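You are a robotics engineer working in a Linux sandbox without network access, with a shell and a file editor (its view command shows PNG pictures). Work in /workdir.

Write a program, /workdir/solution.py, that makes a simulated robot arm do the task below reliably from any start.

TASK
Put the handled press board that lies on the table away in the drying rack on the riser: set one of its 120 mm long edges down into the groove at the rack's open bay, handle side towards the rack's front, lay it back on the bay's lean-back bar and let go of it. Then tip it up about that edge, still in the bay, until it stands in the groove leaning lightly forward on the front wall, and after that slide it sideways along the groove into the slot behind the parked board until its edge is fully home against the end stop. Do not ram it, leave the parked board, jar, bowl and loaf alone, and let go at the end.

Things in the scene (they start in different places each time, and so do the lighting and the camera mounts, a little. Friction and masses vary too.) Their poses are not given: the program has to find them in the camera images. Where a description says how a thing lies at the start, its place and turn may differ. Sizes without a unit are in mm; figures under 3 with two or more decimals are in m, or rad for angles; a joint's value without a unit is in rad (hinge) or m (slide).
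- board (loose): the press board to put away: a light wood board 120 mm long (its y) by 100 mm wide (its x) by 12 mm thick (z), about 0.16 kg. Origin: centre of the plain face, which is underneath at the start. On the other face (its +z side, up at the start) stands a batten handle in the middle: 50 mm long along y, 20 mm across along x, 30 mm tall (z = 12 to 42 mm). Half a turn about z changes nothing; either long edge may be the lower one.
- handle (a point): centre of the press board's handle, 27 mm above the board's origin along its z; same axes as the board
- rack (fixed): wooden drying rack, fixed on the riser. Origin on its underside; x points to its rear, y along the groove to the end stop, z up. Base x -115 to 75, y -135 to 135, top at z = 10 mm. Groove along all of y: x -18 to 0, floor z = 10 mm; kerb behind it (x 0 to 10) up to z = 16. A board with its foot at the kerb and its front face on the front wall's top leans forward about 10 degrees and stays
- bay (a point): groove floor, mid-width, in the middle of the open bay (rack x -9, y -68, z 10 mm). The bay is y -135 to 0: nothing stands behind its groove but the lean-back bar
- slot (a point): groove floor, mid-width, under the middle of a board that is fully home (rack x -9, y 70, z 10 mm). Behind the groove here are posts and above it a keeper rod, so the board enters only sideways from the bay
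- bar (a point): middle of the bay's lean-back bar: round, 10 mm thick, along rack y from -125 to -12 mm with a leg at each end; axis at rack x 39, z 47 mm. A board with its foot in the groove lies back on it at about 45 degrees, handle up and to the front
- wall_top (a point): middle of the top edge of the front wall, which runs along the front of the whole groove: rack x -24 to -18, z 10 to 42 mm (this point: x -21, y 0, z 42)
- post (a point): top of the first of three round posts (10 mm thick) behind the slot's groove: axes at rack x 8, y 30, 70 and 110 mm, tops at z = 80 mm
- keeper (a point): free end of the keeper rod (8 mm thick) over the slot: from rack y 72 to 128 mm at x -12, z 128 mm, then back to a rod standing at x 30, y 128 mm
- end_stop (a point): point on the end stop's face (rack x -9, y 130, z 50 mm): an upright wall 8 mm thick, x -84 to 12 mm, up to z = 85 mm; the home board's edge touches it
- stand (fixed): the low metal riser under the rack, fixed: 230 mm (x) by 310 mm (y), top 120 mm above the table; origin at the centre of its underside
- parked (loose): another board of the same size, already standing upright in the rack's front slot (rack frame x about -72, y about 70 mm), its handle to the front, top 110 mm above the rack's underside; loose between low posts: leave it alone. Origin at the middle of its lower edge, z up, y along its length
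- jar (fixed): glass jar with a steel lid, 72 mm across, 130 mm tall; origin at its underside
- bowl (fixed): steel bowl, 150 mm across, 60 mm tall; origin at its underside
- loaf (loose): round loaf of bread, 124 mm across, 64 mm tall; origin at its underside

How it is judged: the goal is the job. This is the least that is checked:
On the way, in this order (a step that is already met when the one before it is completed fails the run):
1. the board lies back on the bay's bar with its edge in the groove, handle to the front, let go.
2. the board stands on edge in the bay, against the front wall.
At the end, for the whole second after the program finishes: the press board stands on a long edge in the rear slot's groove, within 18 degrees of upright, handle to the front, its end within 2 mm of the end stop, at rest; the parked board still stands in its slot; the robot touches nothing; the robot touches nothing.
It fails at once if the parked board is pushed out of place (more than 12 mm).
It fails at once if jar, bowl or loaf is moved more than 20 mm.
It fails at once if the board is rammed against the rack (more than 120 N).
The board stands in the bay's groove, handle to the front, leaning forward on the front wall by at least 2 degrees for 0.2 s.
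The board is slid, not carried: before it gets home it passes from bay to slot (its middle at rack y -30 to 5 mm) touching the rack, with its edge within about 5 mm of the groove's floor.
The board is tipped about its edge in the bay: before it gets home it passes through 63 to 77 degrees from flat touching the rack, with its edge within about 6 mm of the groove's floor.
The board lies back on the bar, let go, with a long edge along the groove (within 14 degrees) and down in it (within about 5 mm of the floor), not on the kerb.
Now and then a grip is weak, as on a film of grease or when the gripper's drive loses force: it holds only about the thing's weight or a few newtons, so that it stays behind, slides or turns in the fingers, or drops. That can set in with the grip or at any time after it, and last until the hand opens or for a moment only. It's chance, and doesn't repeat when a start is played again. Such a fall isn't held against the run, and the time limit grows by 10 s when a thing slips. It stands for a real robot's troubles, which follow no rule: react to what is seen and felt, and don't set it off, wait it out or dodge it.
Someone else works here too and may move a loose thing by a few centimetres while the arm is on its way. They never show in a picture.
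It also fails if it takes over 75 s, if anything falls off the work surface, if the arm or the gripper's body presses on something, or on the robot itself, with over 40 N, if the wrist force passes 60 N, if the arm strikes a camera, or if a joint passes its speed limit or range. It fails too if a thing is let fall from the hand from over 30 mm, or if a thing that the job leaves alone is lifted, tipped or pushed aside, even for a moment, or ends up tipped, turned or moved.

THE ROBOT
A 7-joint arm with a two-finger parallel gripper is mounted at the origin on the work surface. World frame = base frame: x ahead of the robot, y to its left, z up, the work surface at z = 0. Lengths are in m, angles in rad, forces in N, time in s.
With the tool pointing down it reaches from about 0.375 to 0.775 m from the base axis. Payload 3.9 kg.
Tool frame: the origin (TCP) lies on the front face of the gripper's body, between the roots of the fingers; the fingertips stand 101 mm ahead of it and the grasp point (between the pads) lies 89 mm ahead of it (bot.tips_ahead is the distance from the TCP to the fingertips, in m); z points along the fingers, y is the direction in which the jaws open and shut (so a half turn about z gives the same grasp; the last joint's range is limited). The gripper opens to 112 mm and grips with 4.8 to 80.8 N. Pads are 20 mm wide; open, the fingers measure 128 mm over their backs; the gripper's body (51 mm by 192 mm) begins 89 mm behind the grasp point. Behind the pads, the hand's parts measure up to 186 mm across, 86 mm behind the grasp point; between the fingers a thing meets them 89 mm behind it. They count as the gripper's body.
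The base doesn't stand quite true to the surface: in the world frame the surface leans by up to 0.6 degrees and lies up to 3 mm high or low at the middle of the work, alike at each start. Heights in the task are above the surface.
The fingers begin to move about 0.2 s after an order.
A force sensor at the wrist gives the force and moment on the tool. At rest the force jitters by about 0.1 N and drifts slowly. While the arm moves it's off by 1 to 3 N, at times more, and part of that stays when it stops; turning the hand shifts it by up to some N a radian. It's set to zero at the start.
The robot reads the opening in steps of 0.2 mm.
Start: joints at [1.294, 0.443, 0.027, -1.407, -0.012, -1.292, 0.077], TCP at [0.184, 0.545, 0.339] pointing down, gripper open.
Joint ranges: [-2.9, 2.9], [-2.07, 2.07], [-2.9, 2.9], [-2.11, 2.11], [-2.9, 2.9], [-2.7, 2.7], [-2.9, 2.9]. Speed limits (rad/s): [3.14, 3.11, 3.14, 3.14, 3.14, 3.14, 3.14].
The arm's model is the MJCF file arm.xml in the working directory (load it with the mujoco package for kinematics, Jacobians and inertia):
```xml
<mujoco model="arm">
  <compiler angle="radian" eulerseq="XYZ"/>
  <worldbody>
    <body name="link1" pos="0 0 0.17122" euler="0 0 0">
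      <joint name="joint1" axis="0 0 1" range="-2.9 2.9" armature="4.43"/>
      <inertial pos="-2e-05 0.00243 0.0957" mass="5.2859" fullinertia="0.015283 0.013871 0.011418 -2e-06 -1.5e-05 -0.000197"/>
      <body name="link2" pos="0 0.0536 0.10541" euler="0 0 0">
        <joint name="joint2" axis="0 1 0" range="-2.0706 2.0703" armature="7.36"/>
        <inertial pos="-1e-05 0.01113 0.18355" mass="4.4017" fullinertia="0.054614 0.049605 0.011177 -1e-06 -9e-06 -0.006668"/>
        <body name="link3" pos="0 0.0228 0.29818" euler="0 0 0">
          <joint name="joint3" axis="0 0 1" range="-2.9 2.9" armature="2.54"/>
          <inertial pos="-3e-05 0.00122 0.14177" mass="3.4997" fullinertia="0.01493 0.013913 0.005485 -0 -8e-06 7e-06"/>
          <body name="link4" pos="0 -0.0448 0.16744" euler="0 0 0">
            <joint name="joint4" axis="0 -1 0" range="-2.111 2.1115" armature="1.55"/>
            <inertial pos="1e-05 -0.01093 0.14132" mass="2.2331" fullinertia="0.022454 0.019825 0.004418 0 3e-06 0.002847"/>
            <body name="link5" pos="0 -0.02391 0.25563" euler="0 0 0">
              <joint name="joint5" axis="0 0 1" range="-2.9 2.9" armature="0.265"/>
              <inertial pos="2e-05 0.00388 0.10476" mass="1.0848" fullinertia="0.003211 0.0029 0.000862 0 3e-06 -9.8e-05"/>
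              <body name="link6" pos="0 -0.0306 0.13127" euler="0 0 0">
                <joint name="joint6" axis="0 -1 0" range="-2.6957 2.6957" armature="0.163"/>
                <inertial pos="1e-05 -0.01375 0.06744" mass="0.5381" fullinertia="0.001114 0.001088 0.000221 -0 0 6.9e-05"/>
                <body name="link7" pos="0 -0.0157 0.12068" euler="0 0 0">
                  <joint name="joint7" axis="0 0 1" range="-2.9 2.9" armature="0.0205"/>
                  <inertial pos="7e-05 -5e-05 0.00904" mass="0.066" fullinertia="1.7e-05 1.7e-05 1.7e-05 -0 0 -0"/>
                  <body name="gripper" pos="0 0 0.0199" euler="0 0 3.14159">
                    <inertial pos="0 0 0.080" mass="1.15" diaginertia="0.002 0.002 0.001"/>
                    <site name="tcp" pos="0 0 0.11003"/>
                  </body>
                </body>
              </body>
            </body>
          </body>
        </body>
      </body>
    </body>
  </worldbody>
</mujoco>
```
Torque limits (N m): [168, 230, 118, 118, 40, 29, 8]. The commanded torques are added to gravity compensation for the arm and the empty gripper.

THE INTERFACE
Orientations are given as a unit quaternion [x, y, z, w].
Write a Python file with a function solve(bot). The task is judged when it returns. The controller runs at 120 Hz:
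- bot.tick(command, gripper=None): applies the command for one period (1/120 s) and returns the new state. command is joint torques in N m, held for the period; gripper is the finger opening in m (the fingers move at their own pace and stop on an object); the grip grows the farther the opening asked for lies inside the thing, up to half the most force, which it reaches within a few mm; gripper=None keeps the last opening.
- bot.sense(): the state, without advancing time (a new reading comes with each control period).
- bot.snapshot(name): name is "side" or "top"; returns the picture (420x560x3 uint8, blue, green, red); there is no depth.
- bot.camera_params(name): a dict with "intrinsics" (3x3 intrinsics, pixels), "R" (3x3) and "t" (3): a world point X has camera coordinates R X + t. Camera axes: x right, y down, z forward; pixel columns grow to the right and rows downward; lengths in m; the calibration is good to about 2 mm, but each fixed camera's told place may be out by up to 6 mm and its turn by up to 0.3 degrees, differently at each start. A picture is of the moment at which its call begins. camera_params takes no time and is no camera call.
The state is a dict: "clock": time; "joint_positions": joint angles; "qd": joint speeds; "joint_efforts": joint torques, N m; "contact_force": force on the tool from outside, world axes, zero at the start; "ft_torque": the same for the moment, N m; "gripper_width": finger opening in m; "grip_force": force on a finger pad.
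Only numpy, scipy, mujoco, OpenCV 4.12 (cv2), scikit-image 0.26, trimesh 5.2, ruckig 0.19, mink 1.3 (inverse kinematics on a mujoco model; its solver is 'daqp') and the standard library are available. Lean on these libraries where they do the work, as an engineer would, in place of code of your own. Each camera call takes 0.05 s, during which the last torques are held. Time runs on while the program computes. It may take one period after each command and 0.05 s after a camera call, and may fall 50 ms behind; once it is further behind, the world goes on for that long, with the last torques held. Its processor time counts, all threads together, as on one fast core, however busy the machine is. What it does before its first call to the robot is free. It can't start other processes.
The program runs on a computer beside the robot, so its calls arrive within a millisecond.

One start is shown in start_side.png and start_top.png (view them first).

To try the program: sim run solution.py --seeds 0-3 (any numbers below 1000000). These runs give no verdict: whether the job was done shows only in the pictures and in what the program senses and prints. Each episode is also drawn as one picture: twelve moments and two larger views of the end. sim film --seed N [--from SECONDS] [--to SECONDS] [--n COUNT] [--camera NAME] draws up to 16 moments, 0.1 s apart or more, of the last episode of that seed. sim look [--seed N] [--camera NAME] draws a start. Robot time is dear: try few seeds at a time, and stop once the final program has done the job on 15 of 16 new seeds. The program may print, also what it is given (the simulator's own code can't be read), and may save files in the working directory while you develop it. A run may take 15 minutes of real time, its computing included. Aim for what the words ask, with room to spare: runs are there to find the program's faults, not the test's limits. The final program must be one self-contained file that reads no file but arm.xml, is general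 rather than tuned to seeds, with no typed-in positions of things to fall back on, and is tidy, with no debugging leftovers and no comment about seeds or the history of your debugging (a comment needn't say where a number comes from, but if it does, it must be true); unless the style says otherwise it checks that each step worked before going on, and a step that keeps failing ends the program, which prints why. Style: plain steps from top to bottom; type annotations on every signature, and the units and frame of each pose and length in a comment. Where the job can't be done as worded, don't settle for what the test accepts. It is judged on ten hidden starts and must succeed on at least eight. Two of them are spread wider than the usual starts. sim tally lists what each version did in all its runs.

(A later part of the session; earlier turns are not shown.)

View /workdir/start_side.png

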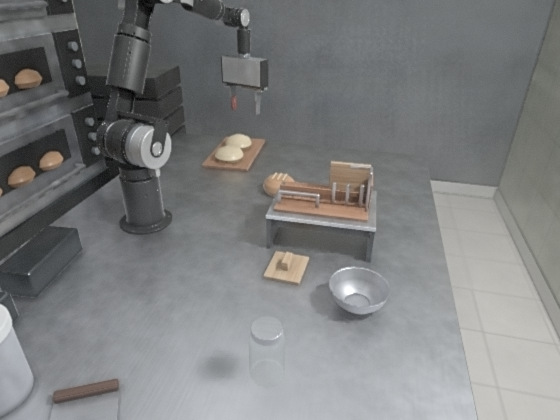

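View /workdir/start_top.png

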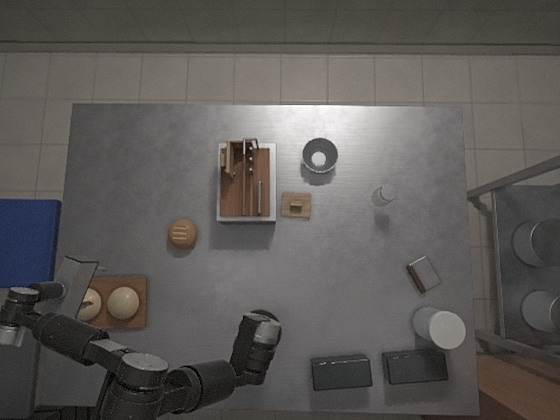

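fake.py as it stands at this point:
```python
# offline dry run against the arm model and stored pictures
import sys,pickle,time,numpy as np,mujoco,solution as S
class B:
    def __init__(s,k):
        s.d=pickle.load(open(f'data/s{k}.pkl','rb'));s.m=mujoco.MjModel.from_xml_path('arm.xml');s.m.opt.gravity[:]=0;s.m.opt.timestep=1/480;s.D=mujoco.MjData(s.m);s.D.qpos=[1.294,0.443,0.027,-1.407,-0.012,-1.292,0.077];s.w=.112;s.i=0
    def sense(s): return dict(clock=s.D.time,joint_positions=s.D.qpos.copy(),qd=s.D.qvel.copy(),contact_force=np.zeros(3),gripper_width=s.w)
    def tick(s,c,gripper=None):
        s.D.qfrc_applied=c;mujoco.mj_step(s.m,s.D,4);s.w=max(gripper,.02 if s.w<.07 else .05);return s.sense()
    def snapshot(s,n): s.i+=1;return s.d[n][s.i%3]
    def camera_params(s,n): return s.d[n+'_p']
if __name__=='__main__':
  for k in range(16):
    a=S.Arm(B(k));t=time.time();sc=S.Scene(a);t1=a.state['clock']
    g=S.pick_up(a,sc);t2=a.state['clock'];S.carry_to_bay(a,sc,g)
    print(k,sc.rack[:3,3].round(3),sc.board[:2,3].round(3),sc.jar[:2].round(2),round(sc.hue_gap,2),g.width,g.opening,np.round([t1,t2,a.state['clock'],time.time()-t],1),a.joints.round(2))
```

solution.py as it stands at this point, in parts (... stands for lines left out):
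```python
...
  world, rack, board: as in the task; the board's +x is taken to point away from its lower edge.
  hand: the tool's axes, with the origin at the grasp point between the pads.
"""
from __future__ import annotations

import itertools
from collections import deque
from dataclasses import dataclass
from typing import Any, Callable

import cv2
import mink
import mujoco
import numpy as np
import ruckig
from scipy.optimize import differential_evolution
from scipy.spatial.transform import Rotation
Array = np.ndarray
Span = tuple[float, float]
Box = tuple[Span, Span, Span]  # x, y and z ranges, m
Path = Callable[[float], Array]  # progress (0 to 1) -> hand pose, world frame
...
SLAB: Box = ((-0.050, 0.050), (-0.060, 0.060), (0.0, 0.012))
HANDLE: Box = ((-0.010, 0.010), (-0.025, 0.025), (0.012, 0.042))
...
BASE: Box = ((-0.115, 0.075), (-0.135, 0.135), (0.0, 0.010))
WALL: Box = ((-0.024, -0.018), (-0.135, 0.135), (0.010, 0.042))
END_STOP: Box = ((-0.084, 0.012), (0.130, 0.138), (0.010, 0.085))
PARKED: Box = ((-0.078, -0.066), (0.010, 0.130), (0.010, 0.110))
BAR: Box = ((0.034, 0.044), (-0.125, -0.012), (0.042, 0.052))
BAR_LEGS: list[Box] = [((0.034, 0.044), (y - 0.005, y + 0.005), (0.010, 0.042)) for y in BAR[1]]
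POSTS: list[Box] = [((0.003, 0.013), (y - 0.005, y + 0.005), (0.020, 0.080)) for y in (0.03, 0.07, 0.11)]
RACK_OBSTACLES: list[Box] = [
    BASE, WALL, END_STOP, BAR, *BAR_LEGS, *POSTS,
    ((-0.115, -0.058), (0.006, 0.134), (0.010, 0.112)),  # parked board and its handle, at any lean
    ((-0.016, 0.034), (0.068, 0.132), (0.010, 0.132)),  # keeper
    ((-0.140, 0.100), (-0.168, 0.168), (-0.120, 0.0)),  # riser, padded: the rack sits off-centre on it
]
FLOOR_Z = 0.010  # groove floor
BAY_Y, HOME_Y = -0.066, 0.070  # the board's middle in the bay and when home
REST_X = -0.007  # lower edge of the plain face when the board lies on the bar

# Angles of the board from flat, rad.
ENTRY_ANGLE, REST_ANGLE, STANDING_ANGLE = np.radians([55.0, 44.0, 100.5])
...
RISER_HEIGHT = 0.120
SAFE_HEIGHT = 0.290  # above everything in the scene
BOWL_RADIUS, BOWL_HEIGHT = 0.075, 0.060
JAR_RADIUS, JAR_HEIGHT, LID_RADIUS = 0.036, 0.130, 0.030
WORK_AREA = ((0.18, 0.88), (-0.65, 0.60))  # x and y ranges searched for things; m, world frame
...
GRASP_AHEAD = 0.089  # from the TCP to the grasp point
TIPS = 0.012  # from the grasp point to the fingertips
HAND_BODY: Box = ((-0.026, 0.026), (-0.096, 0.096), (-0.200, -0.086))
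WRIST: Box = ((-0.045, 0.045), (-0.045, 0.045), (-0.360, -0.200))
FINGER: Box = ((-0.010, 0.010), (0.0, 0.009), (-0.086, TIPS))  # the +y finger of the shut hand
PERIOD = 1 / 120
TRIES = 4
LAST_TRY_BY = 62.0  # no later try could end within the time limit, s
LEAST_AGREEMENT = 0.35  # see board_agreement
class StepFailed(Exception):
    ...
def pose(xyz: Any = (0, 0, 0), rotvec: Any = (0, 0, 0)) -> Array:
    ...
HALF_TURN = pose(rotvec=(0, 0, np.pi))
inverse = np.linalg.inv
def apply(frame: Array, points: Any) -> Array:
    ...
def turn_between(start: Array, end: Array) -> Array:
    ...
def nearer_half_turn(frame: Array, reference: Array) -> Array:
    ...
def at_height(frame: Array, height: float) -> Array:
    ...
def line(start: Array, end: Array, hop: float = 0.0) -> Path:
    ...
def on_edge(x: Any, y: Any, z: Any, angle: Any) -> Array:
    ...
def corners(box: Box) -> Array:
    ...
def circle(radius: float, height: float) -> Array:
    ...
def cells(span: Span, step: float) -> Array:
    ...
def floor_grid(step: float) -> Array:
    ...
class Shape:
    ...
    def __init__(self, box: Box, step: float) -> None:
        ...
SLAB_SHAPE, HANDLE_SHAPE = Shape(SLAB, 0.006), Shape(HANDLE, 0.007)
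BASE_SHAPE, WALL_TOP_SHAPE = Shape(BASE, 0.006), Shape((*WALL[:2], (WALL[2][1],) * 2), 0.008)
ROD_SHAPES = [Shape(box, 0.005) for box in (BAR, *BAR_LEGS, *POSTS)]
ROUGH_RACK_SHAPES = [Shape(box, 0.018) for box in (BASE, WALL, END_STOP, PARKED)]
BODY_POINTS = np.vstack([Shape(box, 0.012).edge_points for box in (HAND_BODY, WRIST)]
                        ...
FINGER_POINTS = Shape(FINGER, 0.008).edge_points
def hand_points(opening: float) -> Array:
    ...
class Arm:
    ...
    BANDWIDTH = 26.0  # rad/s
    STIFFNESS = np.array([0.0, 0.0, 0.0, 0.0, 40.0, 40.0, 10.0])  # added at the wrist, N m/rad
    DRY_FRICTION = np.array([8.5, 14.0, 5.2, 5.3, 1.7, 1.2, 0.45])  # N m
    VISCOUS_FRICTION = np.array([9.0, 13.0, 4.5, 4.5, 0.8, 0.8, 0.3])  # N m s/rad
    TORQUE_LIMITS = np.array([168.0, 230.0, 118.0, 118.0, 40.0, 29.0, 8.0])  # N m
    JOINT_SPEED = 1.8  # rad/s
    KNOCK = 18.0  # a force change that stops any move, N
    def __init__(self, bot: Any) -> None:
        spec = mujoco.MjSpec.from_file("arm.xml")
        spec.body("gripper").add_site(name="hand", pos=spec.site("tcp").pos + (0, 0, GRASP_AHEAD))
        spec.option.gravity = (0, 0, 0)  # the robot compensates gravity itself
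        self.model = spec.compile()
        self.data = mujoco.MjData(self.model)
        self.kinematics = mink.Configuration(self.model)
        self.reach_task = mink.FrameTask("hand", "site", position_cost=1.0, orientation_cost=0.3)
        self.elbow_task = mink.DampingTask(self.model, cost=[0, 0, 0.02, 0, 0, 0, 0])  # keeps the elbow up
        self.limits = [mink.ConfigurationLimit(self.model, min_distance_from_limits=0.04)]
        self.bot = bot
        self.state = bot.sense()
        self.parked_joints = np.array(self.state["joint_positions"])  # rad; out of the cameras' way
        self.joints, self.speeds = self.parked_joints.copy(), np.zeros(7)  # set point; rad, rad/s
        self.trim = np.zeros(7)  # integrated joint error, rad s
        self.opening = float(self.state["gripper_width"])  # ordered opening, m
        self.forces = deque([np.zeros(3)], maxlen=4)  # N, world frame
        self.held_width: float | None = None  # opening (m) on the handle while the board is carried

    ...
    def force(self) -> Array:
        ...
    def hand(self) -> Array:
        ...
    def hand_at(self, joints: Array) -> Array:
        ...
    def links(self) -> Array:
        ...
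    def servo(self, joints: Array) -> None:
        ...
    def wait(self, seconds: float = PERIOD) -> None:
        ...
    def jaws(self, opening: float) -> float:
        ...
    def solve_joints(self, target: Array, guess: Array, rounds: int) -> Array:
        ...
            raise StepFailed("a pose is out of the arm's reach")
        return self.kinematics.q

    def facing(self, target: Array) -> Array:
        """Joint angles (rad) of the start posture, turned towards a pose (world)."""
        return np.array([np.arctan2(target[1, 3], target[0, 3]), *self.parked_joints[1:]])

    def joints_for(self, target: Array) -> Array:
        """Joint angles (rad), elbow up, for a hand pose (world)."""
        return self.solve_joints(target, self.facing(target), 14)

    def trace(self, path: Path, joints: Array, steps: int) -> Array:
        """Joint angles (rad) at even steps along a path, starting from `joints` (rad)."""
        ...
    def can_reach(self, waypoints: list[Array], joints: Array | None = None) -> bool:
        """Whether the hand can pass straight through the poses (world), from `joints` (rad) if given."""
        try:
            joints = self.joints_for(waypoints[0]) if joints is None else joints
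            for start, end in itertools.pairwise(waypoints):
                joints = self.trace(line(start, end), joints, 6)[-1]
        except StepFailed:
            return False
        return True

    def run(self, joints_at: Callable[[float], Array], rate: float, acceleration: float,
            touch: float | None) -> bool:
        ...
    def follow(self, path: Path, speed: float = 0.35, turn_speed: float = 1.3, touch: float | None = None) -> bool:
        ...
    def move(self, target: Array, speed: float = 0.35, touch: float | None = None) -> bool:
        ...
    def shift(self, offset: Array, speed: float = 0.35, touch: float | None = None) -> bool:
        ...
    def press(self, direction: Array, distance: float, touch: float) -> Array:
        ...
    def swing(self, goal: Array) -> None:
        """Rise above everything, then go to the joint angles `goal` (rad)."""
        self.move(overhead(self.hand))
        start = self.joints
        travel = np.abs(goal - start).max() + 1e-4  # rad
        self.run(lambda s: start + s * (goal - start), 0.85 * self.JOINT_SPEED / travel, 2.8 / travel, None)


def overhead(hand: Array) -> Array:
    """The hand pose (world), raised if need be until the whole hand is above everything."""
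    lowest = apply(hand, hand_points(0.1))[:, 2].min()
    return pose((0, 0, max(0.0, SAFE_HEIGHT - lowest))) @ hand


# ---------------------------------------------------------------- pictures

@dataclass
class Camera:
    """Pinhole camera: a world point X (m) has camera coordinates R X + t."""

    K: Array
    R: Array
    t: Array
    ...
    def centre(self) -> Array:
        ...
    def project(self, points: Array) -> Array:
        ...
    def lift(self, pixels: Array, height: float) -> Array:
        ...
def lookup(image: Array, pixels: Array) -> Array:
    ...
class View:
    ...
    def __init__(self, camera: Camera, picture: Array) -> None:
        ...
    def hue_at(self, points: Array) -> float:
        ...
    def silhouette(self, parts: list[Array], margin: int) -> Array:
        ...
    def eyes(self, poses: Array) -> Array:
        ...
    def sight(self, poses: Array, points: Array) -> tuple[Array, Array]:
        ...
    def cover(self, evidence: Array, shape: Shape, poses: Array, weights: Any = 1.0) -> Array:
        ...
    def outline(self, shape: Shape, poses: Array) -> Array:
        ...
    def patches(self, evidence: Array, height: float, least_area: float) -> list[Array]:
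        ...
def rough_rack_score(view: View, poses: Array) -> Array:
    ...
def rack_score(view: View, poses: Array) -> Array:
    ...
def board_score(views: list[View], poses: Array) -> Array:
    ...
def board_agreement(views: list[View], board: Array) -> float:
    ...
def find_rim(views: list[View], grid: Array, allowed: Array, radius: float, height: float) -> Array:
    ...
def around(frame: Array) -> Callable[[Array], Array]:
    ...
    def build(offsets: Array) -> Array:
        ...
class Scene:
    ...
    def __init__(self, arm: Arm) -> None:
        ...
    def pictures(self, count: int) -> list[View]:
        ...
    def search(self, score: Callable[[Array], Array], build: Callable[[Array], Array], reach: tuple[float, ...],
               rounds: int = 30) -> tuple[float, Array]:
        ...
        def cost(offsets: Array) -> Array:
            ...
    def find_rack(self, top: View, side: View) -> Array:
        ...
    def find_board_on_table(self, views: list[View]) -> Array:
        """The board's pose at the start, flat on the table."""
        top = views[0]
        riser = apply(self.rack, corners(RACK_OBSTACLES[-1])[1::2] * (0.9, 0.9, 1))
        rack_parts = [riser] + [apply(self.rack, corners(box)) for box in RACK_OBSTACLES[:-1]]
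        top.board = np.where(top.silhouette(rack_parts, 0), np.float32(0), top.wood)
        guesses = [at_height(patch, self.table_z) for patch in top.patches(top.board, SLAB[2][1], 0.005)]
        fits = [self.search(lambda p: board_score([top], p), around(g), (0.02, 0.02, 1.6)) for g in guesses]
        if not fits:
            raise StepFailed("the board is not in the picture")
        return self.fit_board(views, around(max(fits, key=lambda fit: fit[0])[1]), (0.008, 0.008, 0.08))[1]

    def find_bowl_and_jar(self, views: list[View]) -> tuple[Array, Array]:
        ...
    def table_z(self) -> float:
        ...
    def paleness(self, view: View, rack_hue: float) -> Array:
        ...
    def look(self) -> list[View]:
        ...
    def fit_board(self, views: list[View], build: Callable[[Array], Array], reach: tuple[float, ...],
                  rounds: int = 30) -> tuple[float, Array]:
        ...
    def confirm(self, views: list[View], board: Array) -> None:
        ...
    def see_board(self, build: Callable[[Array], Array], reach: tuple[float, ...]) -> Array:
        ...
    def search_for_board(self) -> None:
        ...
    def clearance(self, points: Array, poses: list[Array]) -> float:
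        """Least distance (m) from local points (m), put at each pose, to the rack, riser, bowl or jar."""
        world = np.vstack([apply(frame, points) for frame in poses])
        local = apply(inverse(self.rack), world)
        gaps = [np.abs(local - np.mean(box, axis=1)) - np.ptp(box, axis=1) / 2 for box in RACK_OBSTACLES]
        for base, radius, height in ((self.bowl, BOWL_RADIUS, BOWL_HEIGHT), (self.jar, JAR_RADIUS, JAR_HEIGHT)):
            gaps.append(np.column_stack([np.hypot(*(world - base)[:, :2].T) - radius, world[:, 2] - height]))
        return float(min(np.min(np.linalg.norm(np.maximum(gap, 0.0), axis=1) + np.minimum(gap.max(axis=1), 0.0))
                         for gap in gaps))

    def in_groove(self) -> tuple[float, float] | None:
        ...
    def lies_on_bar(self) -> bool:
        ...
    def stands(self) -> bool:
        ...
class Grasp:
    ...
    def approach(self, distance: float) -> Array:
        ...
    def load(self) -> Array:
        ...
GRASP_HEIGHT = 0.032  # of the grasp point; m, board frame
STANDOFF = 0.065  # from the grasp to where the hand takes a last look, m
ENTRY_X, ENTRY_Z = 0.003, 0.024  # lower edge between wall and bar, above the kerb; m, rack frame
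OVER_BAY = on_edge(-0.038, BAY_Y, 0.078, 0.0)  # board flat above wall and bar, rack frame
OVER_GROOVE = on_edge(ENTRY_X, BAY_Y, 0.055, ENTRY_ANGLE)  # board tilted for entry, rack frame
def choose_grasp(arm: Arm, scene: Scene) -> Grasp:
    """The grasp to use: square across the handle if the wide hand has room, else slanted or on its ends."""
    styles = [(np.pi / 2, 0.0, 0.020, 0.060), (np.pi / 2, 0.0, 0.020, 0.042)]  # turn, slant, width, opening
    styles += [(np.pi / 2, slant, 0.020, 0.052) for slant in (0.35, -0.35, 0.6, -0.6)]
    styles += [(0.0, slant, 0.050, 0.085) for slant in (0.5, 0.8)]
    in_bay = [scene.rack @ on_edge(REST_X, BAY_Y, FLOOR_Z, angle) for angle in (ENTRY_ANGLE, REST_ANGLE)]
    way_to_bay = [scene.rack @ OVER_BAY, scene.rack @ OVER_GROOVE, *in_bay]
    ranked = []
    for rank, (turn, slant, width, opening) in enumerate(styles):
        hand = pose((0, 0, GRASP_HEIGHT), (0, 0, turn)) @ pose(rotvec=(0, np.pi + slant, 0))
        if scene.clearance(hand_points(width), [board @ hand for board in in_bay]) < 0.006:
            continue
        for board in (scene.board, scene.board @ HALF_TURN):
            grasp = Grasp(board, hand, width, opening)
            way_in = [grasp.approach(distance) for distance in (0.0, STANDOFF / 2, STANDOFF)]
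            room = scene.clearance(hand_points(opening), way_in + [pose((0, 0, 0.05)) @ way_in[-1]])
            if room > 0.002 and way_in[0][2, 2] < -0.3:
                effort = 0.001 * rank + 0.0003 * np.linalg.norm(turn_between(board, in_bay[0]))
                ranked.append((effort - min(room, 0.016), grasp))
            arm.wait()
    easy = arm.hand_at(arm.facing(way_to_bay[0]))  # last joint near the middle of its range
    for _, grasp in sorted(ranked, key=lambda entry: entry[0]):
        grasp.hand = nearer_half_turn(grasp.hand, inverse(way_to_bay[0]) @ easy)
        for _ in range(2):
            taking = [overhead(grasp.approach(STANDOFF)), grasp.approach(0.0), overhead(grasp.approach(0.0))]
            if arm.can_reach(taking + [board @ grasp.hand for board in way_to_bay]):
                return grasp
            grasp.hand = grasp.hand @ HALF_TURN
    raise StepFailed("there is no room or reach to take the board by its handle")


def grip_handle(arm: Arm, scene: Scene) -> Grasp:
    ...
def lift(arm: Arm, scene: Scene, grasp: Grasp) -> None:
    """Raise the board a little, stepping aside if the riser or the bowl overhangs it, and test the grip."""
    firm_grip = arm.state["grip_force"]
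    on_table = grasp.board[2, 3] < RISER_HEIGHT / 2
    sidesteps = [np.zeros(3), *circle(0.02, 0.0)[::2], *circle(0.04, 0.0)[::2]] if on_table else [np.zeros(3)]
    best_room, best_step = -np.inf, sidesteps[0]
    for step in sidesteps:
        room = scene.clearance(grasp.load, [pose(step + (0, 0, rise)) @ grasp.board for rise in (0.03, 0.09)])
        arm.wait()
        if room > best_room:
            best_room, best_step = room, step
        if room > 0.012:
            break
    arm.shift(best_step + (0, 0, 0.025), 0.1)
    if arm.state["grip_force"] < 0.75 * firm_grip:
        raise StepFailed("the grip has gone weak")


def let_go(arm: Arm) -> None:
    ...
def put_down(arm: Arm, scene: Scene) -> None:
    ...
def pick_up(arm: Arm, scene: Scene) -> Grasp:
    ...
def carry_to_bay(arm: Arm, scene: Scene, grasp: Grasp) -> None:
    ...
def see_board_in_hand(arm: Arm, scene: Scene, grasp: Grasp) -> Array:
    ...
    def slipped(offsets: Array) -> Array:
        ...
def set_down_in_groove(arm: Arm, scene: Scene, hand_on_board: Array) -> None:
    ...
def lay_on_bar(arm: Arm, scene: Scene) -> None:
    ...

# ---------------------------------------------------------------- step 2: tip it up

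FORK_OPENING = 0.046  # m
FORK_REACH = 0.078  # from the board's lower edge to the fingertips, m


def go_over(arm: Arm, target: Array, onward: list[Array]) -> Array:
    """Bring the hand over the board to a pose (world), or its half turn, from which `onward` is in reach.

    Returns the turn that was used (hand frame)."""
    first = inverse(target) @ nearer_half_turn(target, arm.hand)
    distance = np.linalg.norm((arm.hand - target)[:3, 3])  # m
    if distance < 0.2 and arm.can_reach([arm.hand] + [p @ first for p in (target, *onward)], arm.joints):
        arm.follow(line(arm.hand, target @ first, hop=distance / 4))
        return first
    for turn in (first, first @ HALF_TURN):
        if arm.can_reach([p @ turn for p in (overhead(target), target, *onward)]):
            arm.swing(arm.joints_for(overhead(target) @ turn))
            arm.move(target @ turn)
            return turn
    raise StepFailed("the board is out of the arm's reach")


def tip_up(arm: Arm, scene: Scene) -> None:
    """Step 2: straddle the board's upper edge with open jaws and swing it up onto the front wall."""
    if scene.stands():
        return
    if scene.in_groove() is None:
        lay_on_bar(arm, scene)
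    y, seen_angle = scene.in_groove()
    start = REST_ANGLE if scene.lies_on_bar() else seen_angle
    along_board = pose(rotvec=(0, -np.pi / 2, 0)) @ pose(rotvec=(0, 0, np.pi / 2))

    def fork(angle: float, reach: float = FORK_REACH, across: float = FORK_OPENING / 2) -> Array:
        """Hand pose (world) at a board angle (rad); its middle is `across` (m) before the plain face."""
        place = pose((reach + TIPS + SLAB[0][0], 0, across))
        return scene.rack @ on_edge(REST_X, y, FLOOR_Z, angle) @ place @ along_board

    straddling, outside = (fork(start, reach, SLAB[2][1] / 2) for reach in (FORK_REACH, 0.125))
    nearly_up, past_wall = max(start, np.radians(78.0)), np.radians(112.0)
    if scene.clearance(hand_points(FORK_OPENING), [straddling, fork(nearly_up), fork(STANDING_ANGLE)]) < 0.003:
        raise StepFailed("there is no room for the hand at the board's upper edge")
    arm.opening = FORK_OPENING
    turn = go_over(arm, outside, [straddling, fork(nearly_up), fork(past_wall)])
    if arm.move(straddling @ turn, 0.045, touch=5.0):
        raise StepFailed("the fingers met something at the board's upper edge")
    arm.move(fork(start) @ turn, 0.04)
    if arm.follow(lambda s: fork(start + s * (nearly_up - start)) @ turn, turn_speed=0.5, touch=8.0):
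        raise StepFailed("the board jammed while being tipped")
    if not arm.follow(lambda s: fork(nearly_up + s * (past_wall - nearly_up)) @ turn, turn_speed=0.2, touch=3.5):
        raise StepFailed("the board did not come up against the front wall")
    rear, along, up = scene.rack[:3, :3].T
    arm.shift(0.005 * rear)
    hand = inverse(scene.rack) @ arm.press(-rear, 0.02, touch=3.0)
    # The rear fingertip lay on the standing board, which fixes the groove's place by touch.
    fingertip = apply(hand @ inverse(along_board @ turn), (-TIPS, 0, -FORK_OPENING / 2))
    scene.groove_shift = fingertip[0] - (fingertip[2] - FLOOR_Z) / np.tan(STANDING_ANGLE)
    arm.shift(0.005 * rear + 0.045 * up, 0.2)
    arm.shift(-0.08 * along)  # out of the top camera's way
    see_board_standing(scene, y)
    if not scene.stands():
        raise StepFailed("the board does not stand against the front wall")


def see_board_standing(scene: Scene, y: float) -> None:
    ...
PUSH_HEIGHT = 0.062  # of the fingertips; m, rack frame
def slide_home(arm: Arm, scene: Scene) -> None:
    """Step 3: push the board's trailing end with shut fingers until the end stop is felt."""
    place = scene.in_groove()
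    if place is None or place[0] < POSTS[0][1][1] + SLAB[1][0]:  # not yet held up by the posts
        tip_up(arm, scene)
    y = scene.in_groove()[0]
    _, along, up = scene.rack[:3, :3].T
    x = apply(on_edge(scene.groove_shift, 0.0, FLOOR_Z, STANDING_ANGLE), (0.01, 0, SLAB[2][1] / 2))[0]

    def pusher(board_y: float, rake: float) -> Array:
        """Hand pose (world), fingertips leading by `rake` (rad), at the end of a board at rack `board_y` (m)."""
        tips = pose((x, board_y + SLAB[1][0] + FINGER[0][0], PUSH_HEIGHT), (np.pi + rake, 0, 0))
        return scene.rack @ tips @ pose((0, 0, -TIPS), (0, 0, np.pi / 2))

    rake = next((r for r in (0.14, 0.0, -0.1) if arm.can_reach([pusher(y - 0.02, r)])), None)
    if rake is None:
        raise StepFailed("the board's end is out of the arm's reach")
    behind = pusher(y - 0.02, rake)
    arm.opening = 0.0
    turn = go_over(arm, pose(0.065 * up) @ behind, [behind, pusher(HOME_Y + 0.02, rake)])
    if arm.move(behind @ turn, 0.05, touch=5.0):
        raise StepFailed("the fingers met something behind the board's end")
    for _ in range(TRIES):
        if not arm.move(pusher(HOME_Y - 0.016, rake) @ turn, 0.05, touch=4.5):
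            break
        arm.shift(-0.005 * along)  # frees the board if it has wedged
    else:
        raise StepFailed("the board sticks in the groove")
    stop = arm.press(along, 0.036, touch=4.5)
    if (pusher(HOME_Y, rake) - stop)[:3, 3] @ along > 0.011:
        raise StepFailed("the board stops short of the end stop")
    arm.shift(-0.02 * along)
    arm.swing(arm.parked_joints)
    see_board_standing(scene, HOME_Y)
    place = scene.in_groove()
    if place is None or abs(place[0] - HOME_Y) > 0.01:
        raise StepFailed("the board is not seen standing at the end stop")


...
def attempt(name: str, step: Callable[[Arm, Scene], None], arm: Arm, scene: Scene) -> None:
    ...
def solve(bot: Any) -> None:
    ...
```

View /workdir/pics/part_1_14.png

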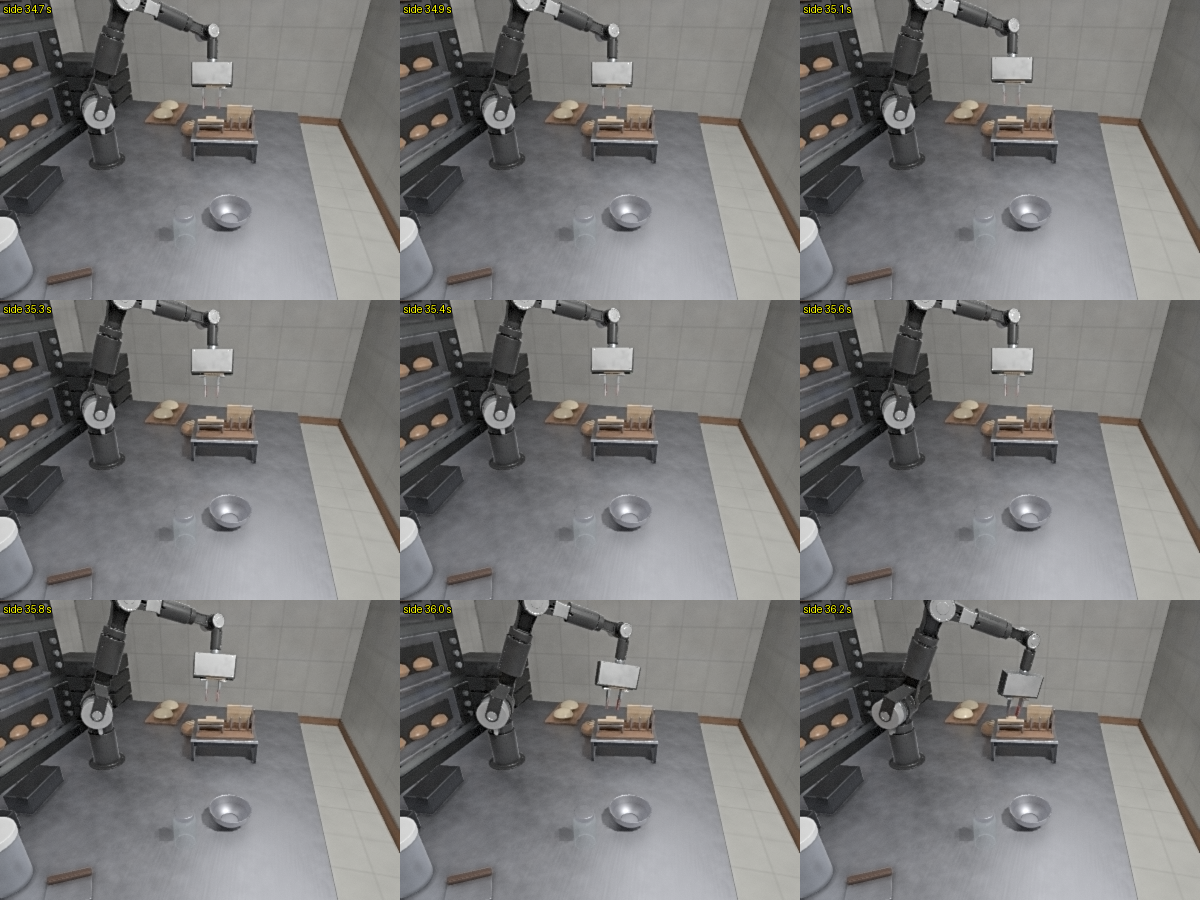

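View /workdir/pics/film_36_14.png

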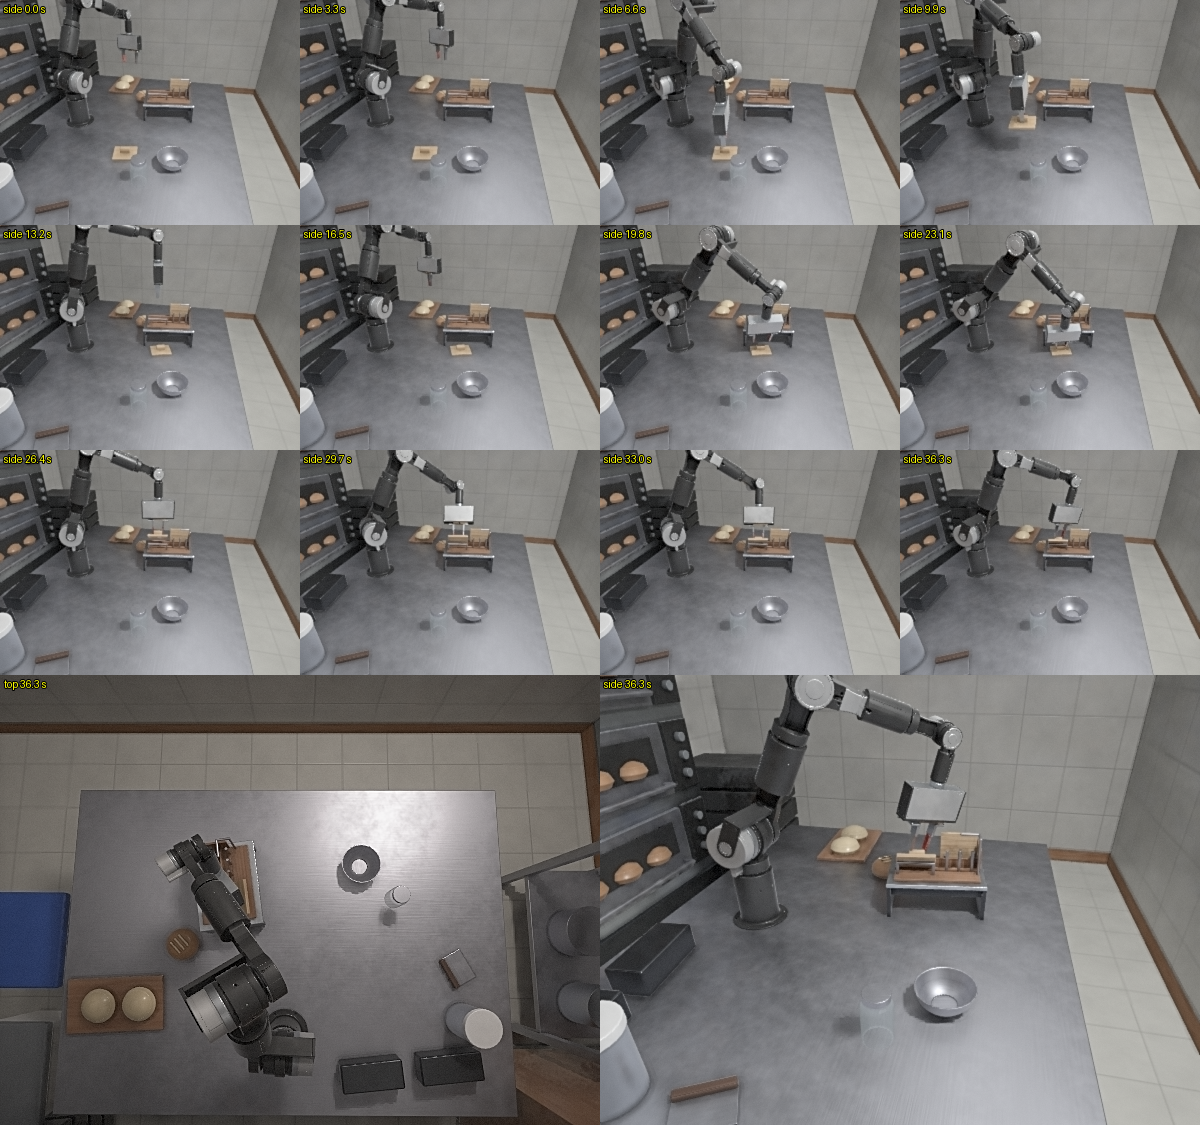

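```bash
cd /workdir; python3 - <<'E'
s=open('solution.py').read()
def rep(a,b):
    global s
    assert s.count(a)==1,(s.count(a),a)
    s=s.replace(a,b)
rep('''RACK_OBSTACLES: list[Box] = [
    BASE, WALL, END_STOP, BAR, *BAR_LEGS, *POSTS,
''','''RISER_TOP: Box = ((-0.140, 0.100), (-0.168, 0.168), (-0.018, 0.0))  # padded: the rack may sit off-centre
RISER_LEGS: list[Box] = [(RISER_TOP[0], y, (-0.120, 0.0)) for y in ((-0.168, -0.125), (0.125, 0.168))]
RACK_PARTS: list[Box] = [
    BASE, WALL, END_STOP, BAR, *BAR_LEGS, *POSTS,
''')
rep("    ((-0.140, 0.100), (-0.168, 0.168), (-0.120, 0.0)),  # riser, padded: the rack sits off-centre on it\n","")
rep('''        riser = apply(self.rack, corners(RACK_OBSTACLES[-1])[1::2] * (0.9, 0.9, 1))
        rack_parts = [riser] + [apply(self.rack, corners(box)) for box in RACK_OBSTACLES[:-1]]
        top.board = np.where(top.silhouette(rack_parts, 0), np.float32(0), top.wood)
''','''        on_rack = top.silhouette([apply(self.rack, corners(box)) for box in RACK_PARTS], 2)
        top.board = np.where(on_rack, np.float32(0), top.wood)
''')
rep('''        gaps = [np.abs(local - np.mean(box, axis=1)) - np.ptp(box, axis=1) / 2 for box in RACK_OBSTACLES]
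''','''        gaps = [np.abs(local - np.mean(box, axis=1)) - np.ptp(box, axis=1) / 2
                for box in (*RACK_PARTS, RISER_TOP, *RISER_LEGS)]
''')
rep('''        spec.option.gravity =''','''        spec.joint("joint3").range = (-0.9, 0.9)  # keeps the elbow up
        spec.option.gravity =''')
rep("0, 0, 0, 0])  # keeps the elbow up","0, 0, 0, 0])")
rep('''                joints = self.trace(line(start, end), joints, 6)[-1]
''','''                rows = self.trace(line(start, end), joints, 6)
                if np.abs(rows[:, 6]).max() > self.model.jnt_range[6, 1] - 0.15:
                    return False
                joints = rows[-1]
''')
rep('''    def joints_for(self''','''    def half_turns(self, target: Array) -> list[Array]:
        """No turn and a half turn (hand frame) for a hand pose (world), the one easier on the wrist first."""
        easy = inverse(target) @ nearer_half_turn(target, self.hand_at(self.facing(target)))
        return [easy, easy @ HALF_TURN]

    def joints_for(self''')
a=s.index("        self.move(overhead(self.hand))\n        start");b=s.index("def overhead(")
s=s[:a]+'''        self.move(overhead(self.hand))
        start = self.joints

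        def joints_at(s: float) -> Array:
            return start + s * (goal - start) - 4 * s * (1 - s) * arch * np.eye(7)[1]

        for arch in (0.0, 0.1, 0.2, 0.35):  # raising of the shoulder that keeps the hand from dipping, rad
            if min(lowest(self.hand_at(joints_at(s))) for s in np.linspace(0.1, 0.7, 7)) > SAFE_HEIGHT - 0.015:
                break
        else:
            raise StepFailed("there is no safe way for the arm")
        travel = np.max(np.abs(goal - start) + 4 * arch * np.eye(7)[1]) + 1e-4  # rad
        self.run(joints_at, 0.85 * self.JOINT_SPEED / travel, 2.8 / travel, None)


def lowest(hand: Array) -> float:
    """Height (m) of the lowest point of the open hand at a pose (world)."""
    return float(apply(hand, hand_points(0.1))[:, 2].min())


'''+s[b:]
rep('''    lowest = apply(hand, hand_points(0.1))[:, 2].min()
    return pose((0, 0, max(0.0, SAFE_HEIGHT - lowest))) @ hand''','''    return pose((0, 0, max(0.0, SAFE_HEIGHT - lowest(hand)))) @ hand''')
rep('''            if min(lowest(self.hand_at(joints_at(s))) for s in np.linspace(0.1, 0.7, 7)) > SAFE_HEIGHT - 0.015:
                break
''','''            heights = [lowest(self.hand_at(joints_at(s))) for s in np.linspace(0.0, 1.0, 11)]  # m
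            if min(heights) > min(SAFE_HEIGHT, heights[-1]) - 0.015:
                break
''')
a=s.index("    easy = arm.hand_at(arm.facing(way_to_bay");b=s.index('    raise StepFailed("there is no room or reach')
s=s[:a]+'''    for _, option in sorted(ranked, key=lambda entry: entry[0]):
        for turn in arm.half_turns(way_to_bay[0] @ option.hand):
            grasp = replace(option, hand=option.hand @ turn)
            hover, holding = grasp.approach(STANDOFF), grasp.approach(0.0)
            if arm.can_reach([overhead(hover), holding, overhead(holding), *(b @ grasp.hand for b in way_to_bay)]):
                return grasp
'''+s[b:]
rep("import dataclass","import dataclass, replace")
rep("way_in + [pose((0, 0, 0.05)) @ way_in[-1]])","way_in + [pose((0, 0, z)) @ way_in[-1] for z in (0.05, 0.1)])")
rep('''    sidesteps = [np.zeros(3), *circle(0.02, 0.0)[::2], *circle(0.04, 0.0)[::2]] if on_table else [np.zeros(3)]
''','''    sidesteps = [np.zeros(3)]  # m, world frame
    if on_table:
        sidesteps += [step for length in (0.02, 0.045, 0.075) for step in circle(length, 0.0)[::2]]
''')
rep('''    on_table = grasp.board[2, 3] < RISER_HEIGHT / 2
''','')
rep("    if on_table:","    if grasp.board[2, 3] < RISER_HEIGHT / 2:")
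rep('''        room = scene.clearance(grasp.load, [pose(step + (0, 0, rise)) @ grasp.board for rise in (0.03, 0.09)])
''','''        column = [pose(step + (0, 0, rise)) @ grasp.board for rise in (0.025, 0.065, 0.11)]
        room = scene.clearance(grasp.load, column)
''')
a=s.index("def go_over(");b=s.index("def tip_up(")
s=s[:a]+'''def go_over(arm: Arm, scene: Scene, target: Array, onward: list[Array]) -> Array:
    """Bring the hand over the board to a pose (world), or its half turn, from which `onward` is in reach.

    Returns the turn that was used (hand frame).
    """
    distance = np.linalg.norm((arm.hand - target)[:3, 3])  # m
    for turn in arm.half_turns(target):
        hop = line(arm.hand, target @ turn, hop=distance / 4)
        if (distance < 0.2 and np.linalg.norm(turn_between(arm.hand, target @ turn)) < 2.0
                and scene.clearance(hand_points(0.07), [hop(s) for s in np.linspace(0.0, 1.0, 8)]) > 0.008
                and arm.can_reach([arm.hand] + [p @ turn for p in (target, *onward)], arm.joints)):
            arm.follow(hop)
            return turn
    for turn in arm.half_turns(target):
        if arm.can_reach([p @ turn for p in (overhead(target), target, *onward)]):
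            arm.swing(arm.joints_for(overhead(target) @ turn))
            arm.move(target @ turn)
            return turn
    raise StepFailed("the board is out of the arm's reach")


'''+s[b:]
s=s.replace("= go_over(arm, ","= go_over(arm, scene, ")
rep("    rake = next((r for r in (0.14, 0.0, -0.1) if arm.can_reach([pusher(y - 0.02, r)])), None)\n","""    starts = {rake: pusher(y - 0.02, rake) for rake in (0.14, 0.0, -0.1)}
    rake = next((r for r, start in starts.items() if arm.can_reach([start @ arm.half_turns(start)[0]])), None)
""")
rep("    behind = pusher(y - 0.02, rake)\n","    behind = starts[rake]\n")
open('solution.py','w').write(s)
E
cat > mc.py <<'E'
# offline: whole motion plan on random layouts, kinematics only; reports least clearance, joint speeds, planning failures
import fake,solution as S,numpy as np,sys,collections
from solution import *
rng=np.random.default_rng(int(sys.argv[1]));a0=Arm(fake.B(0));sc=Scene(a0);res=collections.Counter()
class K:
    def sense(s): return dict(clock=0,joint_positions=np.array([1.294,0.443,0.027,-1.407,-0.012,-1.292,0.077]),gripper_width=.112,grip_force=40,contact_force=np.zeros(3))
def servo(s,j):
    s.log.append((j,s.opening if s.opening>0 else (s.held_width or 0)));s.joints=j;s.state['joint_positions']=j;s.state['gripper_width']=s.held_width or s.opening
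Arm.servo=servo
def jaws(s,o): s.opening=o;return s.g.width if o==0 else o
Arm.jaws=jaws
cg=S.choose_grasp
def cg2(a,sc): a.g=cg(a,sc);return a.g
S.choose_grasp=cg2
fol=Arm.follow
def follow(s,path,speed=.35,turn_speed=1.3,touch=None):
    k={2.5:.6,3.5:.6}.get(touch);fol(s,(lambda u:path(k*u)) if k else path,speed,turn_speed,touch);return bool(k)
Arm.follow=follow
def press(s,d,dist,touch): s.shift(d*(.016 if dist>.03 else .004));h=s.hand;s.shift(-.005*d);return h
Arm.press=press
def see(s,b,r): s.board=b(np.zeros((1,len(r))))[0];return s.board
Scene.see_board=see;S.see_board_in_hand=lambda a,s,g:g.hand
for i in range(int(sys.argv[2])):
    a=Arm(K());a.log=[];sc.arm=a;U=rng.uniform
    sc.rack=pose((U(.47,.65),U(-.03,.28),.12),(0,0,np.radians(U(-108,-72))))
    while True:
        sc.bowl=np.array([U(.6,.75),U(-.37,-.18),0]);sc.jar=np.array([U(.42,.62),U(-.52,-.36),0]);sc.board=pose((U(.32,.6),U(-.38,-.06),0),(0,0,U(-3.14,3.14)))
        if sc.clearance(SLAB_SHAPE.edge_points,[pose((0,0,z))@sc.board for z in(0,.11)])>-.005 and np.hypot(*sc.board[:2,3])>.37:break
    b0=sc.board.copy()
    try: lay_on_bar(a,sc);tip_up(a,sc);slide_home(a,sc);r='ok'
    except StepFailed as e: r=str(e)
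    q=np.array([l[0] for l in a.log]);v=np.abs(np.diff(q,axis=0)).max()*120;acc=np.abs(np.diff(q,2,axis=0)).max()*120**2
    c=[sc.clearance(hand_points(w),[a.hand_at(j)]) for j,w in a.log[::12]];res[r]+=1
    if r!='ok' or min(c)<.004 or v>2.2 or len(q)>120*42 or acc>80: print(i,r,'rack',sc.rack[:2,3].round(2),'board',b0[:2,3].round(2),apply(inverse(sc.rack),b0[:3,3]).round(3),'jar',np.linalg.norm(sc.jar-b0[:3,3]).round(3),'c',round(min(c),4),'at',np.argmin(c)/10,'v',v.round(1),'acc',acc.round(),'T',len(q)//120,'q3',np.abs(q[:,2]).max().round(2))
print(res)
E
for k in 1 2 3 4; do OMP_NUM_THREADS=1 python3 mc.py $k 40 > mc$k.log 2>&1 & done; wait; cat mc?.log
```

```text
13 ok rack [0.56 0.21] board [ 0.38 -0.11] [ 0.344 -0.133 -0.12 ] jar 0.354 c 0.0106 at 14.8 v 1.8 acc 89.0 T 33 q3 0.32
14 ok rack [0.65 0.16] board [ 0.38 -0.06] [ 0.193 -0.295 -0.12 ] jar 0.329 c 0.0104 at 14.6 v 2.0 acc 173.0 T 32 q3 0.53
20 ok rack [0.61 0.18] board [ 0.35 -0.19] [ 0.3  -0.34 -0.12] jar 0.291 c 0.0106 at 15.1 v 1.7 acc 110.0 T 33 q3 0.39
30 ok rack [0.51 0.05] board [ 0.43 -0.18] [ 0.226 -0.079 -0.12 ] jar 0.263 c 0.0104 at 15.3 v 1.7 acc 104.0 T 33 q3 0.86
31 ok rack [0.48 0.23] board [ 0.36 -0.24] [ 0.479  0.022 -0.12 ] jar 0.297 c 0.0103 at 15.4 v 2.0 acc 192.0 T 34 q3 0.6
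Counter({'ok': 40})
19 ok rack [0.49 0.02] board [ 0.44 -0.17] [ 0.192  0.007 -0.12 ] jar 0.268 c 0.0103 at 15.0 v 1.8 acc 159.0 T 33 q3 0.86
28 ok rack [0.54 0.05] board [ 0.35 -0.15] [ 0.237 -0.13  -0.12 ] jar 0.409 c 0.0104 at 14.6 v 2.1 acc 147.0 T 32 q3 0.6
33 ok rack [0.65 0.2 ] board [ 0.39 -0.09] [ 0.263 -0.282 -0.12 ] jar 0.369 c 0.0104 at 14.7 v 1.5 acc 141.0 T 32 q3 0.35
34 ok rack [0.56 0.07] board [ 0.35 -0.21] [ 0.199 -0.291 -0.12 ] jar 0.28 c 0.0104 at 15.2 v 1.8 acc 95.0 T 33 q3 0.26
37 ok rack [0.48 0.17] board [ 0.52 -0.29] [ 0.426  0.179 -0.12 ] jar 0.118 c 0.0103 at 17.4 v 1.8 acc 95.0 T 36 q3 0.47
39 ok rack [0.48 0.17] board [ 0.37 -0.08] [ 0.234 -0.154 -0.12 ] jar 0.371 c 0.0106 at 14.6 v 2.0 acc 218.0 T 32 q3 0.75
Counter({'ok': 40})
5 ok rack [0.49 0.12] board [ 0.38 -0.14] [ 0.259 -0.121 -0.12 ] jar 0.296 c 0.0104 at 14.6 v 1.8 acc 125.0 T 32 q3 0.72
14 ok rack [0.54 0.05] board [ 0.36 -0.18] [ 0.247 -0.167 -0.12 ] jar 0.314 c 0.0106 at 14.7 v 1.7 acc 89.0 T 33 q3 0.32
36 ok rack [0.49 0.19] board [ 0.58 -0.26] [ 0.406  0.213 -0.12 ] jar 0.147 c 0.0103 at 16.3 v 1.8 acc 119.0 T 35 q3 0.29
Counter({'ok': 40})
0 ok rack [0.64 0.13] board [ 0.37 -0.1 ] [ 0.14  -0.327 -0.12 ] jar 0.317 c 0.0106 at 15.4 v 2.0 acc 163.0 T 33 q3 0.52
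2 ok rack [0.6  0.26] board [ 0.39 -0.08] [ 0.322 -0.237 -0.12 ] jar 0.405 c 0.0103 at 15.1 v 1.7 acc 115.0 T 33 q3 0.29
8 ok rack [ 0.58 -0.01] board [ 0.36 -0.16] [ 0.183 -0.191 -0.12 ] jar 0.39 c 0.0104 at 14.6 v 1.7 acc 109.0 T 32 q3 0.56
16 ok rack [0.48 0.2 ] board [ 0.36 -0.19] [ 0.372 -0.179 -0.12 ] jar 0.217 c 0.0103 at 15.0 v 1.8 acc 106.0 T 33 q3 0.48
29 ok rack [0.5  0.11] board [ 0.36 -0.12] [ 0.229 -0.129 -0.12 ] jar 0.371 c 0.0103 at 14.5 v 2.0 acc 208.0 T 32 q3 0.6
32 ok rack [ 0.59 -0.02] board [ 0.34 -0.19] [ 0.19  -0.235 -0.12 ] jar 0.321 c 0.0106 at 14.6 v 2.0 acc 208.0 T 33 q3 0.46
34 ok rack [0.64 0.21] board [ 0.39 -0.09] [ 0.272 -0.273 -0.12 ] jar 0.436 c 0.0104 at 14.7 v 1.5 acc 102.0 T 33 q3 0.3
Counter({'ok': 40})
```

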